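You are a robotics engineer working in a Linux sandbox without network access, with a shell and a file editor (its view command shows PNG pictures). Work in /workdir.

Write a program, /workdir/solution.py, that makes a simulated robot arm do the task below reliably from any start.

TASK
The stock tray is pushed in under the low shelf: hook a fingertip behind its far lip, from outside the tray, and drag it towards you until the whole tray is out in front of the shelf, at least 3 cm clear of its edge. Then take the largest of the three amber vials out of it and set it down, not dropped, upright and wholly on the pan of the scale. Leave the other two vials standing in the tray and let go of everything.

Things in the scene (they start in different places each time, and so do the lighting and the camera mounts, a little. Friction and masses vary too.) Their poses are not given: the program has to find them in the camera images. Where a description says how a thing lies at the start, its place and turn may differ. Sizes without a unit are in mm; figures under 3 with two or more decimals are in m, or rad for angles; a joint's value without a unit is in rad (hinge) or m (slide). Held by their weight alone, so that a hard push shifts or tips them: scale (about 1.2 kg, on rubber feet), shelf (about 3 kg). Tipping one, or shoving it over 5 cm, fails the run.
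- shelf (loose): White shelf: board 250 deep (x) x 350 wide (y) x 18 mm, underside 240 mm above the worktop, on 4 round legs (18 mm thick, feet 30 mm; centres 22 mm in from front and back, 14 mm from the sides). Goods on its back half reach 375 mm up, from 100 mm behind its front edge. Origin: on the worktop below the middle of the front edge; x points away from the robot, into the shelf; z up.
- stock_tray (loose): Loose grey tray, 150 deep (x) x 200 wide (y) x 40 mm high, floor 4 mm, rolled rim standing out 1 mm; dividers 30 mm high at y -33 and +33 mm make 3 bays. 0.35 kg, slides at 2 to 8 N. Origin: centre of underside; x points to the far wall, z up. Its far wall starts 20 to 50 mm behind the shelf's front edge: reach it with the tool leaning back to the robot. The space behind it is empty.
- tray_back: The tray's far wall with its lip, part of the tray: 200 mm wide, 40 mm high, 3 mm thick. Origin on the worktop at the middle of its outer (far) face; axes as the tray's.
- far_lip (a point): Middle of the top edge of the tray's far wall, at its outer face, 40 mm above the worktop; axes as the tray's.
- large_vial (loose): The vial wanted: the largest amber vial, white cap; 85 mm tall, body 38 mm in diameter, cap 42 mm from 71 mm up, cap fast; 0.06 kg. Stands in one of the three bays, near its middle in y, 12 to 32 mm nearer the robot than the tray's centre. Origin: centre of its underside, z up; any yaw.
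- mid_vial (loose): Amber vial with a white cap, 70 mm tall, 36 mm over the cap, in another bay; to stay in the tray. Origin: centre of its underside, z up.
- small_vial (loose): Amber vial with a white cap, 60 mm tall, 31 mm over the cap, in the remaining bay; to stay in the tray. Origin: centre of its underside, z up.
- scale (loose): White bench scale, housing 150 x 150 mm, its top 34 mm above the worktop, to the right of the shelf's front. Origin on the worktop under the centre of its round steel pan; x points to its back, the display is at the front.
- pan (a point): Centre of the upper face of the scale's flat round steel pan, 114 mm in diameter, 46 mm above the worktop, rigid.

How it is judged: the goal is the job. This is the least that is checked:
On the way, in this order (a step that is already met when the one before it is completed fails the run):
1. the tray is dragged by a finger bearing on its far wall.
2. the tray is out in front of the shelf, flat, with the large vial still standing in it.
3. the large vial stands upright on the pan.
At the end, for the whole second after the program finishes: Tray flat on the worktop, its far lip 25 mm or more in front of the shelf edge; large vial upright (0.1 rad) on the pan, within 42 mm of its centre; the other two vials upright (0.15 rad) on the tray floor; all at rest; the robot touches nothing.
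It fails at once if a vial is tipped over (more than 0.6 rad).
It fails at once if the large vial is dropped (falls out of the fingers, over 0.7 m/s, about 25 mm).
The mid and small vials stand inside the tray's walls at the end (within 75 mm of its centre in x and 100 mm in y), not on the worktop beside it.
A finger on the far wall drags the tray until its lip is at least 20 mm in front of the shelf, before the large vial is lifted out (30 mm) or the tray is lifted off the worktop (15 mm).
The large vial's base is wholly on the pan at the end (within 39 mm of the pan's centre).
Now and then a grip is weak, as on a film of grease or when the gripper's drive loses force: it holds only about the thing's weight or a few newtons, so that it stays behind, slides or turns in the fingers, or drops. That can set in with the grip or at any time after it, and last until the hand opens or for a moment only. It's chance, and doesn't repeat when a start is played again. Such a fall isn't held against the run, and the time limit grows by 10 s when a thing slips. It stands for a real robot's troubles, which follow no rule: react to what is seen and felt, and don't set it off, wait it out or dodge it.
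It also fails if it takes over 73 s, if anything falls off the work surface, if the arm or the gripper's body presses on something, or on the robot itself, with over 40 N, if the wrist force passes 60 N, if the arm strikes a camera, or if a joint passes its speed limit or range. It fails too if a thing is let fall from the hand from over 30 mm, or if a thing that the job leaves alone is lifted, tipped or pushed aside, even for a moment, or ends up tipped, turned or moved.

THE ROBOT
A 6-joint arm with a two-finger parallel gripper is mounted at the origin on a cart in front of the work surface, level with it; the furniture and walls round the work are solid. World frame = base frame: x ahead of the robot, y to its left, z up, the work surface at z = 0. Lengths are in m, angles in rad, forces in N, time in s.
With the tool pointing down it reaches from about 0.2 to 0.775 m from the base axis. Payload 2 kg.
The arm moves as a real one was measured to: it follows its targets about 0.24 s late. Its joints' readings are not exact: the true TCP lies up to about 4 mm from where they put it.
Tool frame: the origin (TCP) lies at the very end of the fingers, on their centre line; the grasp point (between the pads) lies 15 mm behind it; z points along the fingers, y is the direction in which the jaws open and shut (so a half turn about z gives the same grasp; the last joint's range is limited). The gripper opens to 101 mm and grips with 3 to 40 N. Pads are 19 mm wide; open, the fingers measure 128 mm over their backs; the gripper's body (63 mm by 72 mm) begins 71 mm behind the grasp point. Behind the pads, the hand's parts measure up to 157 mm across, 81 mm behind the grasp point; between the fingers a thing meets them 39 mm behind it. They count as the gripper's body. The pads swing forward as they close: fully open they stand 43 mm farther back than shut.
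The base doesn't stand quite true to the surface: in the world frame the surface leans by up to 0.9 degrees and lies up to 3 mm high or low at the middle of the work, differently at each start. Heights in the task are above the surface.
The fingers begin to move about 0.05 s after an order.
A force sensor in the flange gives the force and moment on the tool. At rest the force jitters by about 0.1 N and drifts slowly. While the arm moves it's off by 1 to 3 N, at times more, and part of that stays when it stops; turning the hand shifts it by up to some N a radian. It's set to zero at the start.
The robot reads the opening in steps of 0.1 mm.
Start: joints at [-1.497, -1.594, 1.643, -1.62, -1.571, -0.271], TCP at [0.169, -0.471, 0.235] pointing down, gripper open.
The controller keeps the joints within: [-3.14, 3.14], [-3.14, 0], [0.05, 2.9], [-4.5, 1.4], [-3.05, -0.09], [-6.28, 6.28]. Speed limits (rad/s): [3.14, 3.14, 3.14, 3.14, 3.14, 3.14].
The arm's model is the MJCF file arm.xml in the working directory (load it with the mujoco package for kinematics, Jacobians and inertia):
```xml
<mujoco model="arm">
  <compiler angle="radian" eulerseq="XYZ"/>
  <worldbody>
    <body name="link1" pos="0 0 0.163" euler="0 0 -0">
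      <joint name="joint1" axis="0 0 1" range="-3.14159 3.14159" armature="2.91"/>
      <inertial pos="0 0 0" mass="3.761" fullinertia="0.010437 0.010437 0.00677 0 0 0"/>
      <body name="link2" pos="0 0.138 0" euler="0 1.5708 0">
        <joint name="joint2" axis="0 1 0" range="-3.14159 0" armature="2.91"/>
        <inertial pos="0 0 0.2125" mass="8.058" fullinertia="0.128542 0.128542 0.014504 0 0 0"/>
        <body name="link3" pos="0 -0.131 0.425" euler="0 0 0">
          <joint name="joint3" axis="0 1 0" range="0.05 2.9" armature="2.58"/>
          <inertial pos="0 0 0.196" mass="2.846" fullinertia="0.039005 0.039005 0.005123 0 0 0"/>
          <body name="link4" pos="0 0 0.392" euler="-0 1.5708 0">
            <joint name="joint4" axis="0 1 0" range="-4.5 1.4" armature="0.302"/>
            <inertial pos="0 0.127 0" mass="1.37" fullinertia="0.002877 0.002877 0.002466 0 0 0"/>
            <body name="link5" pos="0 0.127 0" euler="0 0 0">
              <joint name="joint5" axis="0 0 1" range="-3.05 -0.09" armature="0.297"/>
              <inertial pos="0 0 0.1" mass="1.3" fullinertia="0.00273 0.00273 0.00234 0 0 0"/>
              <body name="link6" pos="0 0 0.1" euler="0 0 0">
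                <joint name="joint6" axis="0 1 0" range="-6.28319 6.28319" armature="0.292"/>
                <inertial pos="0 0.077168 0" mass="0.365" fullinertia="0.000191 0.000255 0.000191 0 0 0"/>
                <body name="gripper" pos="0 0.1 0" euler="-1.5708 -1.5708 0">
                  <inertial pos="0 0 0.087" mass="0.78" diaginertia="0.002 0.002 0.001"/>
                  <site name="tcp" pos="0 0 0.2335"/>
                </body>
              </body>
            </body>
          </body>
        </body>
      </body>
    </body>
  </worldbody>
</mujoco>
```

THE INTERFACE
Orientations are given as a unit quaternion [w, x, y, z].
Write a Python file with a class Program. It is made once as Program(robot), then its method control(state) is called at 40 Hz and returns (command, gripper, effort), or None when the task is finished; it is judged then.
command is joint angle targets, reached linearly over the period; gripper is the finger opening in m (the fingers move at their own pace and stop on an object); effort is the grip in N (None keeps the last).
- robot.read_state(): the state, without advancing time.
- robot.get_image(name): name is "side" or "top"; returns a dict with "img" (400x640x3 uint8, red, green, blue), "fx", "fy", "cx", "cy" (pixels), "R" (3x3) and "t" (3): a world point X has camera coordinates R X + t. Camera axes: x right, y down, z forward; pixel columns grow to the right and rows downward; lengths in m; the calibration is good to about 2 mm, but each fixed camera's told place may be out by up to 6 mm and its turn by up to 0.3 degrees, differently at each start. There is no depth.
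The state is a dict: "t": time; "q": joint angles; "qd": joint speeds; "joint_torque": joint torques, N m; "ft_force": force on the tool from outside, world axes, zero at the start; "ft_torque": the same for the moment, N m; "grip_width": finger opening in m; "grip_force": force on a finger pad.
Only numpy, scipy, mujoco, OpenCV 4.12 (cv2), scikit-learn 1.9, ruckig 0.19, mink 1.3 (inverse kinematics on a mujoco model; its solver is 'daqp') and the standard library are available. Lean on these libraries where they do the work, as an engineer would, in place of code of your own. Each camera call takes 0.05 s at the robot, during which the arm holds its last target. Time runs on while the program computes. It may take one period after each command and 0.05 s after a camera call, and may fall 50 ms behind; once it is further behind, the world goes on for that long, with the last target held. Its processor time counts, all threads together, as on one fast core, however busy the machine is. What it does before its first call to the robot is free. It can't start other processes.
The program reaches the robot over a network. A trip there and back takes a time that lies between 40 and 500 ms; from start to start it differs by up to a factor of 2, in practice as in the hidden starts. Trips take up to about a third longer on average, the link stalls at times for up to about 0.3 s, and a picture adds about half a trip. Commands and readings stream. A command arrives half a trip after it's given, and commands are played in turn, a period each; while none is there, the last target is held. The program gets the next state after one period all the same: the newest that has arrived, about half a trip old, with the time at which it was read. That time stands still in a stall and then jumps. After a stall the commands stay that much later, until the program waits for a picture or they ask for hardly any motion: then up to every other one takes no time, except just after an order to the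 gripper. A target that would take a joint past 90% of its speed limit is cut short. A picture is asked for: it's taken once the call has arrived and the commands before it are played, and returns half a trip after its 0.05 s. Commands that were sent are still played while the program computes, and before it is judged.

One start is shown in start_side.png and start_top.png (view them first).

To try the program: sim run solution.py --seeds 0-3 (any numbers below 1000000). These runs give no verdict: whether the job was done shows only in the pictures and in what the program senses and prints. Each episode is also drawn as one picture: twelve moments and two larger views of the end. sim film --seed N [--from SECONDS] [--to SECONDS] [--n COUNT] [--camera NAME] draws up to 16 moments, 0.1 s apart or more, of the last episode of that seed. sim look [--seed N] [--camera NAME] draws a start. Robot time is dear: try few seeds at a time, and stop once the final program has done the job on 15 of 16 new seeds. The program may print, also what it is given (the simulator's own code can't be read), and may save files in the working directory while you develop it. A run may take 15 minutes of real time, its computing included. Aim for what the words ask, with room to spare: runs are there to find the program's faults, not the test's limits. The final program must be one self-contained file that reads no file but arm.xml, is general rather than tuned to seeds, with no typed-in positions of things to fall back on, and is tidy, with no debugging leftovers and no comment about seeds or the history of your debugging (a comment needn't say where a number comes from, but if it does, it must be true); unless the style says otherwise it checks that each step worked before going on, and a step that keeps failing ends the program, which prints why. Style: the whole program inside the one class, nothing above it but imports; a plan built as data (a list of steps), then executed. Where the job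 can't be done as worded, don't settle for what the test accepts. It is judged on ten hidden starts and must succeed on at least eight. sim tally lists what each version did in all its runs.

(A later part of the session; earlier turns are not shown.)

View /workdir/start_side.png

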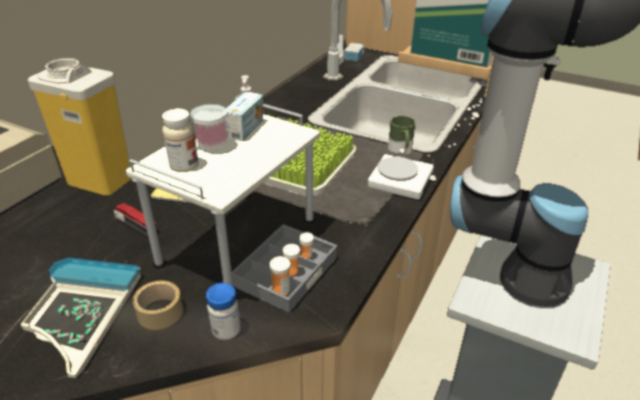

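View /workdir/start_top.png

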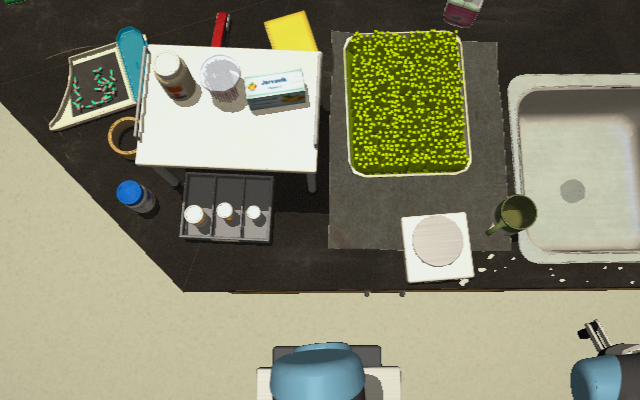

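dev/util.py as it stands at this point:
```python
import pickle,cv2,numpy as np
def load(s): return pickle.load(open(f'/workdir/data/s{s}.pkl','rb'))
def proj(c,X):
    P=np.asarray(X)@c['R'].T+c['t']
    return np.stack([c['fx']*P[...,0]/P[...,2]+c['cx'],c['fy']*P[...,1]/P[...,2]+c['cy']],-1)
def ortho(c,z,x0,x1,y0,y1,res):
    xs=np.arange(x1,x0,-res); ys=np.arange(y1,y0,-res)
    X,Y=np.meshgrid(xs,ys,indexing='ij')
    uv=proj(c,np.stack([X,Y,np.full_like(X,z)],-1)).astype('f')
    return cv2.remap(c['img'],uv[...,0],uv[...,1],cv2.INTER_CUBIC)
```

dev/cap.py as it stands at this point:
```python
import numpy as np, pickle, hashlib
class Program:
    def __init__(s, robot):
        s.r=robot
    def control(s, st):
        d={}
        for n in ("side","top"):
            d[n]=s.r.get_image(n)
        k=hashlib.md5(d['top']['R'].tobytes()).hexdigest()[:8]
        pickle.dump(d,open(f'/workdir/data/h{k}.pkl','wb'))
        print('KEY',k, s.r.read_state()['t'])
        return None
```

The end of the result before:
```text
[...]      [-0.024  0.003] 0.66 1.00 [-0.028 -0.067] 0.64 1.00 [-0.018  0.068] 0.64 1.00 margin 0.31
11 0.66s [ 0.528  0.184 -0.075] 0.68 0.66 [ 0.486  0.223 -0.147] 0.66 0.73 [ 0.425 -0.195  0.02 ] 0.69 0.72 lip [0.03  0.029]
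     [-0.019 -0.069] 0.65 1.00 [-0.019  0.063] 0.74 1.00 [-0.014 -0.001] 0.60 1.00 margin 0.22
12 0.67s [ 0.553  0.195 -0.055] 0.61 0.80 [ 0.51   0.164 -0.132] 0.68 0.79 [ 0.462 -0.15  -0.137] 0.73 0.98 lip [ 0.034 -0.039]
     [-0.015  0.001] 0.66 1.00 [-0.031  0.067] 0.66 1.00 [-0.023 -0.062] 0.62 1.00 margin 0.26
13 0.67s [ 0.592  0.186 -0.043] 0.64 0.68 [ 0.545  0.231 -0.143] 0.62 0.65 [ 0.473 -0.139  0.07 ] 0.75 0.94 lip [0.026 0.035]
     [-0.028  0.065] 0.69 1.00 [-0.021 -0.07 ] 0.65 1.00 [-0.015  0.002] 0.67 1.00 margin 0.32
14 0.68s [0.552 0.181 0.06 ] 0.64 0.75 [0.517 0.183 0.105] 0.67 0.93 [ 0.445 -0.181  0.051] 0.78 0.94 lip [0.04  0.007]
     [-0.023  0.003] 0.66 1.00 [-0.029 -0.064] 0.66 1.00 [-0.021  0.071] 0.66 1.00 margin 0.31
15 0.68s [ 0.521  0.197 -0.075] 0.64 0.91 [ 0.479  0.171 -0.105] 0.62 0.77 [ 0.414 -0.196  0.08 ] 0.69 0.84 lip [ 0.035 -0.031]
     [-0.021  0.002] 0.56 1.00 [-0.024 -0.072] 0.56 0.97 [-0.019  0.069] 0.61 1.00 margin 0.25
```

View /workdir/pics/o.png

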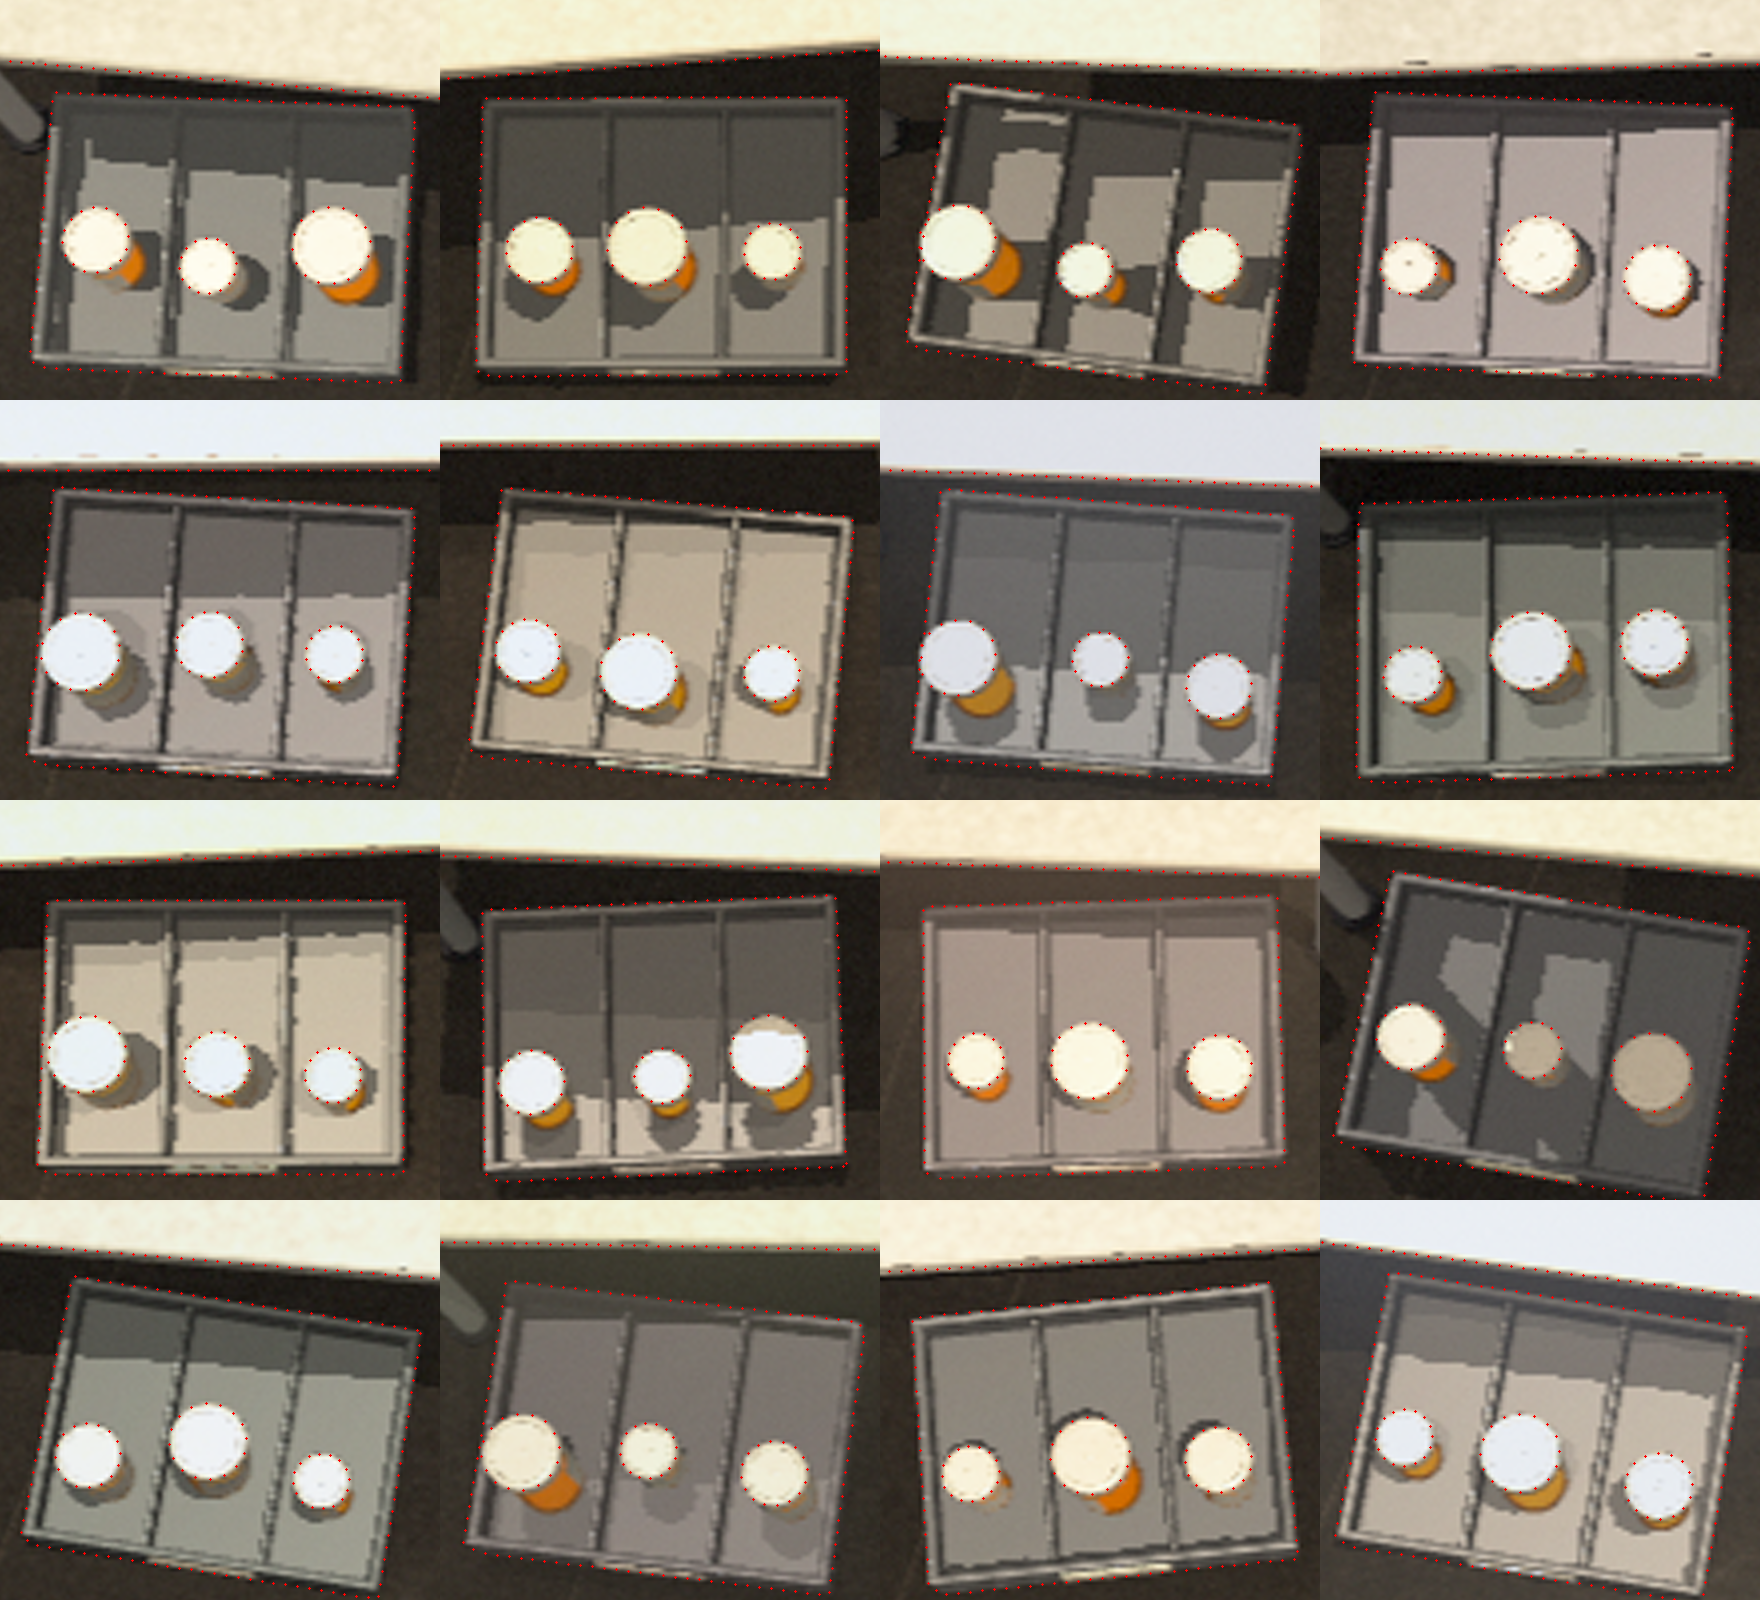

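```bash
cd /workdir; cat > solution.py <<'E'
import itertools

import cv2
import mink
import mujoco
import numpy as np
import ruckig
from scipy.optimize import least_squares
from scipy.spatial.transform import Rotation, Slerp


class Program:
    """Drags the stock tray out from under the shelf and stands its largest vial on the scale.

    Things on the worktop have poses (x, y, yaw). They are found by fitting their known outlines
    to the top camera's picture, after that camera has been aligned with the robot's own fingers.
    """

    PERIOD = 0.025

    # The things
    SHELF_TOP = 0.258
    TRAY_HALF = (0.076, 0.101)
    TRAY_HEIGHT = 0.040
    TRAY_FLOOR = 0.004
    BAY_PITCH = 0.066
    VIALS = {"large": (0.021, 0.085), "mid": (0.018, 0.070), "small": (0.0155, 0.060)}  # cap radius, height
    PAN_RADIUS = 0.057
    PAN_HEIGHT = 0.046

    # The hand
    PAD_HALF_WIDTH = 0.0095
    PAD_LENGTH = 0.030
    PAD_THICKNESS = 0.0133
    LINK = 0.055
    LINK_OFFSET = 0.0033

    # How the job is done
    PARK = (0.24, -0.26, 0.20)  # leaves both cameras a free view
    SHOW_LEAN = 0.9
    HOOK_LEAN = 0.62
    HOOK_OPENING = 0.024
    HOOK_CONTACT = 0.021  # the lip meets the pad this far from its tip
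    HOOK_GAP = 0.014  # between pad and lip on the way in
    HOOK_CLIMB = 0.02  # slope of the drag, so that the leaning pad cannot wedge the tray down
    CLEARANCE_AIM = 0.048
    CLEARANCE_NEEDED = 0.035
    GRASP_OPENING = 0.072
    GRASP_HEIGHT = 0.058  # of the fingertips above the vial's base
    GRIP_FORCE = 12.0
    CARRY_HEIGHT = 0.075  # of the vial's base

    class Failed(Exception):
        """A step did not have its effect."""

    def __init__(self, robot):
        self.robot = robot
        self.arm = mink.Configuration(mujoco.MjModel.from_xml_path("arm.xml"))
        self.reach = mink.FrameTask("tcp", "site", position_cost=1.0, orientation_cost=1.0)
        self.state = self.target = self.opening = self.runner = None
        self.camera_shift = np.zeros(3)
        self.shelf = self.tray = self.pan = self.vials = None
        self.plan = [
            dict(name="survey", do=self.survey, tries=3, retry="survey"),
            dict(name="align camera", do=self.align_camera, tries=3, retry="align camera"),
            dict(name="hook tray", do=self.hook_tray, tries=3, retry="check tray"),
            dict(name="drag tray", do=self.drag_tray, tries=3, retry="check tray"),
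            dict(name="check tray", do=self.check_tray, tries=3, retry="hook tray"),
            dict(name="grasp vial", do=self.grasp_vial, tries=3, retry="check tray"),
            dict(name="carry vial", do=self.carry_vial, tries=3, retry="check tray"),
            dict(name="set vial down", do=self.set_vial_down, tries=3, retry="check tray"),
            dict(name="check result", do=self.check_result, tries=1, retry="check tray"),
        ]

    def control(self, state):
        self.state = state
        if self.runner is None:
            self.target, self.opening = np.array(state["q"]), state["grip_width"]
            self.runner = self.execute()
        try:
            next(self.runner)
        except StopIteration:
            return None
        return self.target, self.opening, self.GRIP_FORCE

    def execute(self):
        """Works through the plan. Steps are generators that yield once per control period."""
        names = [step["name"] for step in self.plan]
        failures = dict.fromkeys(names, 0)
        index = 0
        while index < len(self.plan):
            step = self.plan[index]
            try:
                yield from step["do"]()
                index += 1
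            except self.Failed as why:
                failures[step["name"]] += 1
                print(f"{self.state['t']:.1f} s, {step['name']}: {why}")
                if failures[step["name"]] >= step["tries"]:
                    print(f"Giving up: '{step['name']}' keeps failing.")
                    return
                index = names.index(step["retry"])
        print(f"Done after {self.state['t']:.1f} s.")

    def require(self, condition, why):
        if not condition:
            raise self.Failed(why)

    # ---------------------------------------------------------------- steps

    def survey(self):
        yield
        view = self.look()
        self.shelf = self.find_shelf(view)
        self.tray = self.find_tray(view)
        self.pan = self.find_pan(view)

    def align_camera(self):
        """Shows the black pads against the white shelf and removes the offset between camera and arm."""
        self.opening = self.HOOK_OPENING
        side = self.to_local(self.shelf, [*self.tray[:2], 0.0])[1]
        before, over = self.to_world(self.shelf, [[x, side, self.SHELF_TOP + 0.04] for x in (-0.07, 0.045)])
        yield from self.swing(before, self.tool(self.shelf[2], self.HOOK_LEAN))
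        yield from self.move(over, self.tool(self.shelf[2], self.SHOW_LEAN), speed=0.2)
        yield from self.settle()
        view, state = self.look(), self.state
        yield from self.move(before, self.tool(self.shelf[2], self.HOOK_LEAN), speed=0.2)
        offset = self.find_pads(view, state)
        self.camera_shift += offset
        for pose in (self.shelf, self.tray, self.pan):
            pose -= offset

    def hook_tray(self):
        """Slides the leaning fingers along their own axis to just behind the far lip."""
        self.opening = self.HOOK_OPENING
        tool = self.tool(self.tray[2], self.HOOK_LEAN)
        along = tool[:, 2]
        lip = self.to_world(self.tray, [self.TRAY_HALF[0] + self.HOOK_GAP, 0.0, self.TRAY_HEIGHT])
        hook = lip + self.PAD_HALF_WIDTH * tool[:, 0] + (self.HOOK_CONTACT + self.pad_retreat(self.opening)) * along
        yield from self.swing(hook - 0.2 * along, tool)
        yield from self.move(hook - 0.045 * along, speed=0.15)
        yield from self.settle()
        if (yield from self.move(hook, speed=0.025, until=self.force_guard(6.0))):
            yield from self.move(hook - 0.14 * along, speed=0.1)
            raise self.Failed("the fingers met something on the way behind the lip")

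    def drag_tray(self):
        distance = self.HOOK_GAP + self.CLEARANCE_AIM - self.tray_clearance()
        outward = -self.turn(self.shelf[2])[:, 0]
        start, tool = self.pose(self.target)
        end = start + distance * (outward + [0.0, 0.0, self.HOOK_CLIMB])
        stuck = yield from self.move(end, speed=0.03, until=self.force_guard(25.0))
        free = self.pose(self.target)[0] - 0.008 * outward
        yield from self.move(free, speed=0.05)
        yield from self.move(free - 0.14 * tool[:, 2], speed=0.2)
        self.require(not stuck, "the tray is stuck")

    def check_tray(self):
        yield from self.park()
        view = self.look()
        self.tray = self.find_tray(view)
        clearance = self.tray_clearance()
        self.require(clearance >= self.CLEARANCE_NEEDED, f"the tray is {clearance * 1000:.0f} mm clear of the shelf")
        self.vials = self.find_vials(view)

    def grasp_vial(self):
        x, y, _ = self.vials["large"]
        self.opening = self.GRASP_OPENING
        tool = self.tool(self.tray[2] + np.pi / 2)
        z = self.TRAY_FLOOR + self.grasp_height()
        yield from self.swing([x, y, z + 0.08], tool)
        yield from self.move([x, y, z + 0.03], speed=0.12)
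        yield from self.settle()
        blocked = yield from self.move([x, y, z], speed=0.03, until=self.force_guard(6.0))
        if not blocked:
            yield from self.settle()
            yield from self.set_fingers(0.0)
        if blocked or not self.holding():
            yield from self.let_go()
            raise self.Failed("the fingers did not close on the cap")

    def carry_vial(self):
        z = self.CARRY_HEIGHT + self.grasp_height()
        here = self.pose(self.target)[0]
        x, y, _ = self.to_local(self.tray, here)
        route = [[here[0], here[1], z]]
        in_the_way = [v for v in (self.to_local(self.tray, self.vials[n]) for n in ("mid", "small")) if v[1] < y]
        if in_the_way:
            lane = max(v[0] for v in in_the_way) + 0.052
            route += list(self.to_world(self.tray, [[lane, y, z], [lane, min(v[1] for v in in_the_way) - 0.04, z]]))
        route.append([*self.pan[:2], z])
        for point in route:
            if (yield from self.move(point, speed=0.12, until=lambda: not self.holding())):
                yield from self.let_go()
                raise self.Failed("the vial slipped out")

    def set_vial_down(self):
        z = self.PAN_HEIGHT + self.grasp_height()
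        yield from self.settle()
        touched = yield from self.move([*self.pan[:2], z - 0.012], speed=0.008, until=self.force_guard(2.5))
        yield from self.settle()
        yield from self.let_go()

    def check_result(self):
        yield from self.park()
        self.look()

    # ---------------------------------------------------------------- hand

    def pad_retreat(self, opening):
        """How far the fingertips stand behind the TCP at this opening."""
        swing = np.sqrt(self.LINK**2 - (np.array([0.0, opening / 2]) + self.LINK_OFFSET) ** 2)
        return swing[0] - swing[1]

    def grasp_height(self):
        """Height of the TCP above the base of the held vial."""
        return self.GRASP_HEIGHT - self.pad_retreat(2 * self.VIALS["large"][0])

    def holding(self):
        return 0.035 < self.state["grip_width"] < 0.047

    def set_fingers(self, opening):
        """Orders an opening and waits until the fingers have stopped."""
        self.opening = opening
        widths = []
        while len(widths) < 120:
            widths.append(self.state["grip_width"])
            if len(widths) > 24 and np.ptp(widths[-14:]) < 0.0003:
                return
            yield

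    def let_go(self):
        yield from self.set_fingers(self.GRASP_OPENING)
        x, y, z = self.pose(self.target)[0]
        yield from self.move([x, y, z + 0.06], speed=0.15)

    def force_guard(self, limit):
        """A test for the wrist force having changed by more than limit."""
        rest = np.array(self.state["ft_force"])
        return lambda: np.linalg.norm(self.state["ft_force"] - rest) > limit

    # ---------------------------------------------------------------- arm

    @staticmethod
    def tool(yaw, lean=0.0):
        """Tool orientation: down, with the tip leaning out in the direction yaw and the jaws across it."""
        return Rotation.from_euler("ZYX", [yaw, -lean, np.pi]).as_matrix()

    def pose(self, joints):
        self.arm.update(joints)
        tcp = self.arm.get_transform_frame_to_world("tcp", "site")
        return tcp.translation().copy(), tcp.rotation().as_matrix()

    def joints_for(self, position, tool):
        self.arm.update(self.target)
        self.reach.set_target(mink.SE3.from_rotation_and_translation(mink.SO3.from_matrix(tool), np.array(position)))
        for _ in range(60):
            step = mink.solve_ik(self.arm, [self.reach], 1.0, "daqp", damping=1e-6)
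            size = np.abs(step).max()
            self.arm.integrate_inplace(step, 0.2 / max(size, 0.2))
            if size < 1e-4:
                break
        self.require(np.linalg.norm(self.reach.compute_error(self.arm)) < 1e-3, "a pose is out of reach")
        return self.arm.q.copy()

    def progress(self, length, speed, acceleration):
        """Share of a path covered at each period of a jerk-limited move from rest to rest."""
        if length < 1e-5:
            return []
        request, trajectory = ruckig.InputParameter(1), ruckig.Trajectory(1)
        request.target_position = [length]
        request.max_velocity, request.max_acceleration, request.max_jerk = [speed], [acceleration], [8 * acceleration]
        ruckig.Ruckig(1).calculate(request, trajectory)
        times = np.arange(self.PERIOD, trajectory.duration + self.PERIOD, self.PERIOD)
        return [np.clip(trajectory.at_time(min(t, trajectory.duration))[0][0] / length, 0.0, 1.0) for t in times]

    def swing(self, position, tool):
        """A fast move through free space, straight in the joints."""
        start, end = self.target, self.joints_for(position, tool)
        for share in self.progress(np.abs(end - start).max(), 1.2, 2.0):
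            self.target = start + share * (end - start)
            yield

    def move(self, position, tool=None, *, speed, until=None):
        """A straight move of the TCP. Returns True if the test until cut it short."""
        start, start_tool = self.pose(self.target)
        ends = Rotation.from_matrix([start_tool, start_tool if tool is None else tool])
        turning = Slerp([0.0, 1.0], ends)
        length = max(np.linalg.norm(position - start), 0.2 * (ends[0].inv() * ends[1]).magnitude())
        for share in self.progress(length, speed, 0.5):
            self.target = self.joints_for(start + share * (position - start), turning(share).as_matrix())
            yield
            if until and until():
                return True
        return False

    def settle(self):
        """Waits for the arm to catch up with its target."""
        for _ in range(60):
            yield
            if np.abs(self.state["q"] - self.target).max() < 1e-3 and np.abs(self.state["qd"]).max() < 0.01:
                return

    def park(self):
        yield from self.swing(self.PARK, self.tool(0.0))
        yield from self.settle()

    # ---------------------------------------------------------------- geometry

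    @staticmethod
    def turn(yaw):
        return Rotation.from_euler("z", yaw).as_matrix()

    def to_world(self, pose, points):
        return np.asarray(points, float) @ self.turn(pose[2]).T + [pose[0], pose[1], 0.0]

    def to_local(self, pose, points):
        return (np.asarray(points, float) - [pose[0], pose[1], 0.0]) @ self.turn(pose[2])

    @staticmethod
    def box(xs, ys, zs):
        return np.array(list(itertools.product(xs, ys, zs)), float)

    @staticmethod
    def disc(radius, z):
        angles = np.linspace(0, 2 * np.pi, 32, endpoint=False)
        return np.c_[radius * np.cos(angles), radius * np.sin(angles), np.full(len(angles), z)]

    def tray_rim(self):
        dx, dy = self.TRAY_HALF
        return self.box((-dx, dx), (-dy, dy), (self.TRAY_HEIGHT,))

    def tray_clearance(self):
        """How far the tray's rearmost corner is in front of the shelf's edge."""
        return -self.to_local(self.shelf, self.to_world(self.tray, self.tray_rim()))[:, 0].max()

    # ---------------------------------------------------------------- finding things

    def find_shelf(self, view):
        board = self.box((0.0, 0.25), (-0.175, 0.175), (self.SHELF_TOP,))
        _, pose = self.search(view, board, (0.55, 0.0), (0.25, 0.5), np.arange(-0.4, 0.41, 0.025), 0.003)
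        pose, seen = self.refine(view, [board], pose)
        self.require(seen > 0.3, "cannot see the shelf")
        return pose

    def find_tray(self, view):
        centre = self.to_world(self.shelf, [-0.1, 0.0, 0.0])
        yaws = self.shelf[2] + np.arange(-0.4, 0.41, 0.025)
        _, pose = self.search(view, self.tray_rim(), centre, (0.12, 0.15), yaws, 0.002)
        pose, seen = self.refine(view, [self.tray_rim()], pose)
        self.require(seen > 0.45, "cannot see the tray")
        return pose

    def find_pan(self, view):
        housing = self.box((-0.075, 0.075), (-0.075, 0.075), (0.034,))
        centre = self.to_world(self.shelf, [-0.08, -0.42, 0.0])
        _, pose = self.search(view, housing, centre, (0.22, 0.27), np.arange(-0.78, 0.79, 0.04), 0.003)
        pose, seen = self.refine(view, [housing], pose)
        self.require(seen > 0.5, "cannot see the scale")
        pan = self.disc(self.PAN_RADIUS, self.PAN_HEIGHT)
        pose, seen = self.refine(view, [pan], self.to_world(pose, [0.016, 0.0, 0.0]), sign=0, turn=False)
        return pose

    def find_vials(self, view):
        """Tries each cap in each bay and keeps the assignment that fits best."""
        caps = {name: self.disc(radius, self.TRAY_FLOOR + height) for name, (radius, height) in self.VIALS.items()}
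        bays = [self.to_world(self.tray, [0.0, k * self.BAY_PITCH, 0.0]) for k in (-1, 0, 1)]
        fits = {name: [self.search(view, cap, bay, (0.06, 0.024), [0.0], 0.0015) for bay in bays] for name, cap in caps.items()}
        order = max(itertools.permutations(range(3)), key=lambda bays: sum(fits[n][b][0] for n, b in zip(caps, bays)))
        vials = {}
        for name, bay in zip(caps, order):
            vials[name], seen = self.refine(view, [caps[name]], fits[name][bay][1], turn=False, reaches=(1.5, 1.5))
            self.require(seen > 0.65, f"cannot see the {name} vial standing in the tray")
        return vials

    def find_pads(self, view, state):
        """Where the camera sees the pads, less where the joints put them."""
        position, tool = self.pose(state["q"])
        half, tip = state["grip_width"] / 2, -self.pad_retreat(state["grip_width"])
        pads = [
            self.box((-self.PAD_HALF_WIDTH, self.PAD_HALF_WIDTH), (s * half, s * (half + self.PAD_THICKNESS)), (tip - self.PAD_LENGTH, tip)) @ tool.T + position
            for s in (-1, 1)
        ]
        points, normals = self.outline(view, pads, np.zeros(3))
        free = normals @ (self.project(view, position + 0.01 * tool[:, 2]) - self.project(view, position)) > -1.0
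        shifts = self.box(*[np.arange(-0.018, 0.0181, 0.001)] * 2, (0.0,))
        uv = self.project(view, points[free] + shifts[:, None])
        contrast = self.sample(view["grey"], uv + normals[free]) - self.sample(view["grey"], uv - normals[free])
        offset, seen = self.refine(view, pads, shifts[contrast.mean(1).argmax()], sign=-1, turn=False, reaches=(1.5, 1.5))
        self.require(seen > 0.45, "cannot see the fingers")
        return offset

    # ---------------------------------------------------------------- pictures

    def look(self):
        view = dict(self.robot.get_image("top"))
        view["t"] = view["t"] + view["R"] @ self.camera_shift
        grey = cv2.cvtColor(view["img"], cv2.COLOR_RGB2GRAY).astype(np.float32)
        view["grey"] = np.sqrt(cv2.GaussianBlur(grey, (0, 0), 0.6))  # the root evens out light and shade
        return view

    @staticmethod
    def project(view, points):
        p = np.asarray(points) @ view["R"].T + view["t"]
        return p[..., :2] / p[..., 2:] * [view["fx"], view["fy"]] + [view["cx"], view["cy"]]

    @staticmethod
    def sample(image, uv):
        return cv2.remap(image, uv.astype(np.float32), None, cv2.INTER_LINEAR, borderMode=cv2.BORDER_REPLICATE)

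    def outline(self, view, solids, pose):
        """Points along the silhouettes of convex solids, and their outward normals in the picture."""
        points, normals = [], []
        for solid in solids:
            uv = self.project(view, self.to_world(pose, solid))
            hull = cv2.convexHull(uv.astype(np.float32), returnPoints=False).ravel()
            for a, b in zip(hull, np.roll(hull, -1)):
                du, dv = uv[b] - uv[a]
                length = np.hypot(du, dv)
                count = max(1, round(length / 1.5))
                points.append(solid[a] + np.outer((np.arange(count) + 0.5) / count, solid[b] - solid[a]))
                normals.append(np.tile([dv / length, -du / length], (count, 1)))
        return np.vstack(points), np.vstack(normals)

    def search(self, view, face, centre, spread, yaws, cell):
        """Score and pose of the best match for a level, bright face within spread (x, y) of centre."""
        half = int(np.linalg.norm(face[:, :2], axis=1).max() / cell) + 3
        xs, ys = (np.arange(c - s - half * cell, c + s + half * cell, cell) for c, s in zip(centre, spread))
        grid = np.stack(np.meshgrid(xs, ys, face[0, 2], indexing="ij"), -1)[:, :, 0]
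        slopes = np.dstack(np.gradient(self.sample(view["grey"], self.project(view, grid))))
        slopes /= np.linalg.norm(slopes, axis=2, keepdims=True) + 0.4
        matches = []
        for yaw in yaws:
            corners = (face @ self.turn(yaw).T)[:, 1::-1] / cell + half
            shape = np.zeros((2 * half + 1, 2 * half + 1), np.float32)
            cv2.fillConvexPoly(shape, cv2.convexHull(np.round(corners * 16).astype(np.int32)), 1.0, shift=4)
            template = np.dstack(np.gradient(shape))
            _, peak, _, (j, i) = cv2.minMaxLoc(cv2.matchTemplate(slopes, template, cv2.TM_CCORR))
            matches.append((peak / np.linalg.norm(template, axis=2).sum(), np.array([xs[i + half], ys[j + half], yaw])))
        return max(matches, key=lambda match: match[0])

    def refine(self, view, solids, pose, sign=1, turn=True, reaches=(2.5, 2.0, 1.5)):
        """Pulls the solids' silhouettes onto the picture's edges, looking as far as reaches (pixels).

        sign is 1 for bright solids, -1 for dark ones and 0 for either.
        Returns the pose and the share of the silhouette that lies on an edge.
        """
        pose = np.array(pose, float)
        free = 3 if turn else 2
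        for reach in reaches:
            points, normals = self.outline(view, solids, pose)
            uv = self.project(view, self.to_world(pose, points))
            steps = np.arange(-reach - 0.5, reach + 0.51, 0.125)
            profile = self.sample(view["grey"], uv[:, None] + steps[:, None] * normals[:, None])
            fall = profile[:, :-8] - profile[:, 8:]
            fall = sign * fall if sign else np.abs(fall)
            steepest = fall.argmax(1)
            found = (fall.max(1) > 0.2) & (steepest > 0) & (steepest < fall.shape[1] - 1)
            if found.sum() < 8:
                return pose, 0.0
            edges = uv + steps[steepest + 4, None] * normals

            def misses(values):
                placed = self.project(view, self.to_world(np.r_[values, pose[free:]], points))
                return ((placed - edges) * normals).sum(1)[found]

            fit = least_squares(misses, pose[:free], loss="soft_l1", f_scale=0.3, x_scale="jac", max_nfev=12)
            pose[:free] = fit.x
        return pose, (np.abs(fit.fun) < 0.8).sum() / len(points)
E
cat > dev/mk.py <<'E'
# builds dev/run.py = solution + logging subclass
import sys
src=open('/workdir/solution.py').read().replace('class Program:','class Base:')
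src+='''

import pickle, hashlib
class Spy:
    def __init__(s,r,o): s.r=r; s.o=o
    def read_state(s): return s.r.read_state()
    def get_image(s,n):
        v=s.r.get_image(n); s.o.pics.append((n,s.o.cur,s.o.state,v,s.o.camera_shift.copy()))
        if n=='top' and SIDE: s.o.pics.append(('side',s.o.cur,s.o.state,s.r.get_image('side'),s.o.camera_shift.copy()))
        return v
SIDE=True
class Program(Base):
    def __init__(s,robot):
        s.pics=[]; s.log=[]; s.cur=''
        super().__init__(Spy(robot,s))
        for st in s.plan: st['do']=s.wrap(st['name'],st['do'])
    def wrap(s,name,f):
        def g():
            s.cur=name
            r=yield from f()
            return r
        return g
    def refine(s,*a,**k):
        r=super().refine(*a,**k); s.seen=getattr(s,'seen',[])+[round(float(r[1]),2)]; return r
    def dump(s):
        k=hashlib.md5(s.pics[0][3]['R'].tobytes()).hexdigest()[:8]
        pickle.dump(dict(pics=s.pics,log=s.log,shelf=s.shelf,tray=s.tray,pan=s.pan,vials=s.vials),open(f'/workdir/data/h{k}.pkl','wb'))
        return k
    def control(s,st):
        r=super().control(st)
        s.log.append((s.cur,st,s.target.copy(),s.opening))
        if r is None:
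            print('KEY',s.dump(),'shift',(s.camera_shift*1000).round(1),'clear %.1f'%(1000*s.tray_clearance()),'seen',s.seen[:14])
        return r
'''
if len(sys.argv)>1: src+=open(sys.argv[1]).read()
open('/workdir/dev/run.py','w').write(src)
E
cat > dev/go.sh <<'E'
#!/bin/bash
cd /workdir; python dev/mk.py $2; sim run dev/run.py --seeds $1 | tee dev/last.log
python - <<'P'
import re,os
t=open('dev/last.log').read()
for blk in re.split(r'(?m)^(?=seed \d+:)',t):
    m=re.match(r'seed (\d+):.*?KEY (\w+)',blk,re.S)
    if m: os.rename(f'data/h{m[2]}.pkl',f'data/r{m[1]}.pkl')
P
E
chmod +x dev/go.sh
cat > dev/dry.py <<'E'
# kinematic dry run with clearance check against the shelf and vials
import sys; sys.path[:0]=['.','dev']
from util import *; from solution import Program
import mujoco
np.set_printoptions(precision=3,suppress=True,linewidth=200)
class R:
    def __init__(s,d): s.d=d
    def get_image(s,n): return s.d[n]
def boxd(P,lo,hi): return np.linalg.norm(np.maximum(np.maximum(lo-P,P-hi),0),axis=-1)
for seed in range(16):
    p=Program(R(load(seed)))
    p.find_pads=lambda v,s: np.zeros(3); p.holding=lambda: True
    def chk():
        yield from p.park()
        p.vials=p.find_vials(p.look())
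        d=(p.CLEARANCE_AIM-p.tray_clearance())*p.turn(p.shelf[2])[:,0]
        p.tray-=d
        for v in p.vials.values(): v-=d
    cur=['']
    def wrap(n,f):
        def g():
            cur[0]=n; yield from f()
        return g
    p.plan=[s for s in p.plan if s['name'] in ('survey','align camera','hook tray','drag tray','check tray','grasp vial','carry vial','set vial down')]+[dict(name='park',do=p.park)]
    for s in p.plan: s['do']=wrap(s['name'],chk if s['name']=='check tray' else s['do'])
    q=np.array([-1.497, -1.594, 1.643, -1.62, -1.571, -0.271]); t=0; res={}; Q=[]
    while True:
        r=p.control(dict(t=t,q=q,qd=q*0,ft_force=np.zeros(3),grip_width=p.opening or .042 if p.opening is not None else .1,grip_force=12)); t+=.025
        if r is None: break
        q=r[0]; Q.append(q); pos,T=p.pose(q); d=p.arm.data
        sp=[(pos-T[:,2]*s,rad) for s,rad in [(.01,.012),(.03,.015),(.06,.02),(.1,.036),(.13,.036),(.16,.036),(.19,.04),(.22,.04),(.25,.04),(.28,.04),(.31,.04),(.35,.04)]]
        sp+=[(d.xpos[5],.06),(d.xpos[4],.06)]
        P=p.to_local(p.shelf,np.array([a for a,b in sp])); rad=np.array([b for a,b in sp])
        c=(boxd(P,np.array([0,-.175,.24]),np.array([.25,.175,.258]))-rad).min()
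        a=res.setdefault(cur[0],[9,9]); a[0]=min(a[0],c); a[1]=min(a[1],pos[2])
    Q=np.array(Q)
    print(seed,{k[:5]:(np.array(v)*1000).round().astype(int).tolist() for k,v in res.items()},'v',(abs(np.diff(Q,axis=0)).max()/.025).round(2))
    if seed in(3,13):print(Q.min(0),Q.max(0))
E
python dev/dry.py
```

```text
Traceback (most recent call last):
  File "/workdir/dev/dry.py", line 33, in <module>
    P=p.to_local(p.shelf,np.array([a for a,b in sp])); rad=np.array([b for a,b in sp])
  File "/workdir/solution.py", line 318, in to_local
    return (np.asarray(points, float) - [pose[0], pose[1], 0.0]) @ self.turn(pose[2])
                                         ~~~~^^^
TypeError: 'NoneType' object is not subscriptable
```

```bash
cd /workdir; sed -i 's/        if r is None: break/        if r is None: break\n        if p.shelf is None: continue/' dev/dry.py; python dev/dry.py
```

```text
Done after 33.3 s.
0 {'align': [14, 235], 'hook ': [22, 27], 'drag ': [22, 27], 'check': [61, 143], 'grasp': [79, 56], 'carry': [84, 56], 'set v': [161, 86], 'park': [164, 146]} v 1.2
Done after 34.1 s.
1 {'align': [34, 235], 'hook ': [26, 27], 'drag ': [26, 27], 'check': [107, 142], 'grasp': [103, 56], 'carry': [57, 56], 'set v': [169, 86], 'park': [173, 146]} v 1.2
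Done after 35.3 s.
2 {'align': [21, 235], 'hook ': [25, 27], 'drag ': [25, 27], 'check': [76, 143], 'grasp': [60, 56], 'carry': [53, 56], 'set v': [124, 86], 'park': [127, 146]} v 1.2
Done after 34.6 s.
3 {'align': [29, 235], 'hook ': [30, 27], 'drag ': [30, 27], 'check': [75, 142], 'grasp': [80, 56], 'carry': [68, 56], 'set v': [194, 86], 'park': [198, 146]} v 1.2
[-1.497 -2.034  1.643 -3.231 -1.785 -2.198] [ 0.322 -1.293  2.526 -1.62  -1.571  0.31 ]
Done after 35.8 s.
4 {'align': [32, 235], 'hook ': [25, 27], 'drag ': [25, 27], 'check': [85, 142], 'grasp': [72, 56], 'carry': [51, 56], 'set v': [238, 86], 'park': [241, 146]} v 1.2
Done after 33.8 s.
5 {'align': [34, 235], 'hook ': [32, 27], 'drag ': [33, 27], 'check': [101, 142], 'grasp': [111, 56], 'carry': [67, 56], 'set v': [157, 86], 'park': [160, 146]} v 1.2
Done after 36.0 s.
6 {'align': [33, 235], 'hook ': [21, 27], 'drag ': [21, 27], 'check': [90, 142], 'grasp': [80, 56], 'carry': [57, 56], 'set v': [226, 86], 'park': [230, 146]} v 1.2
Done after 35.3 s.
7 {'align': [18, 235], 'hook ': [28, 27], 'drag ': [29, 27], 'check': [74, 142], 'grasp': [80, 56], 'carry': [50, 56], 'set v': [193, 86], 'park': [196, 146]} v 1.2
Done after 35.3 s.
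8 {'align': [32, 235], 'hook ': [29, 27], 'drag ': [29, 27], 'check': [85, 142], 'grasp': [71, 56], 'carry': [61, 56], 'set v': [229, 86], 'park': [232, 146]} v 1.2
Done after 32.5 s.
9 {'align': [34, 235], 'hook ': [23, 27], 'drag ': [23, 27], 'check': [103, 142], 'grasp': [112, 56], 'carry': [96, 56], 'set v': [129, 86], 'park': [132, 146]} v 1.2
Done after 34.2 s.
10 {'align': [34, 235], 'hook ': [27, 27], 'drag ': [27, 27], 'check': [98, 142], 'grasp': [104, 56], 'carry': [61, 56], 'set v': [190, 86], 'park': [194, 146]} v 1.2
Done after 33.4 s.
11 {'align': [15, 235], 'hook ': [30, 27], 'drag ': [30, 27], 'check': [60, 142], 'grasp': [89, 56], 'carry': [77, 56], 'set v': [180, 86], 'park': [183, 146]} v 1.2
Done after 33.9 s.
12 {'align': [34, 235], 'hook ': [27, 27], 'drag ': [27, 27], 'check': [90, 142], 'grasp': [90, 56], 'carry': [62, 56], 'set v': [144, 86], 'park': [148, 146]} v 1.2
Done after 35.2 s.
13 {'align': [25, 235], 'hook ': [33, 27], 'drag ': [34, 27], 'check': [88, 143], 'grasp': [75, 56], 'carry': [54, 56], 'set v': [140, 86], 'park': [143, 146]} v 1.2
[-1.497 -1.967  1.643 -3.131 -1.857 -1.977] [ 0.367 -1.141  2.289 -1.62  -1.571  0.425]
Done after 34.4 s.
14 {'align': [34, 235], 'hook ': [22, 27], 'drag ': [22, 27], 'check': [104, 142], 'grasp': [105, 56], 'carry': [65, 56], 'set v': [174, 86], 'park': [177, 146]} v 1.2
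Done after 34.5 s.
15 {'align': [28, 235], 'hook ': [26, 27], 'drag ': [26, 27], 'check': [71, 142], 'grasp': [75, 56], 'carry': [60, 56], 'set v': [191, 86], 'park': [194, 146]} v 1.2
```

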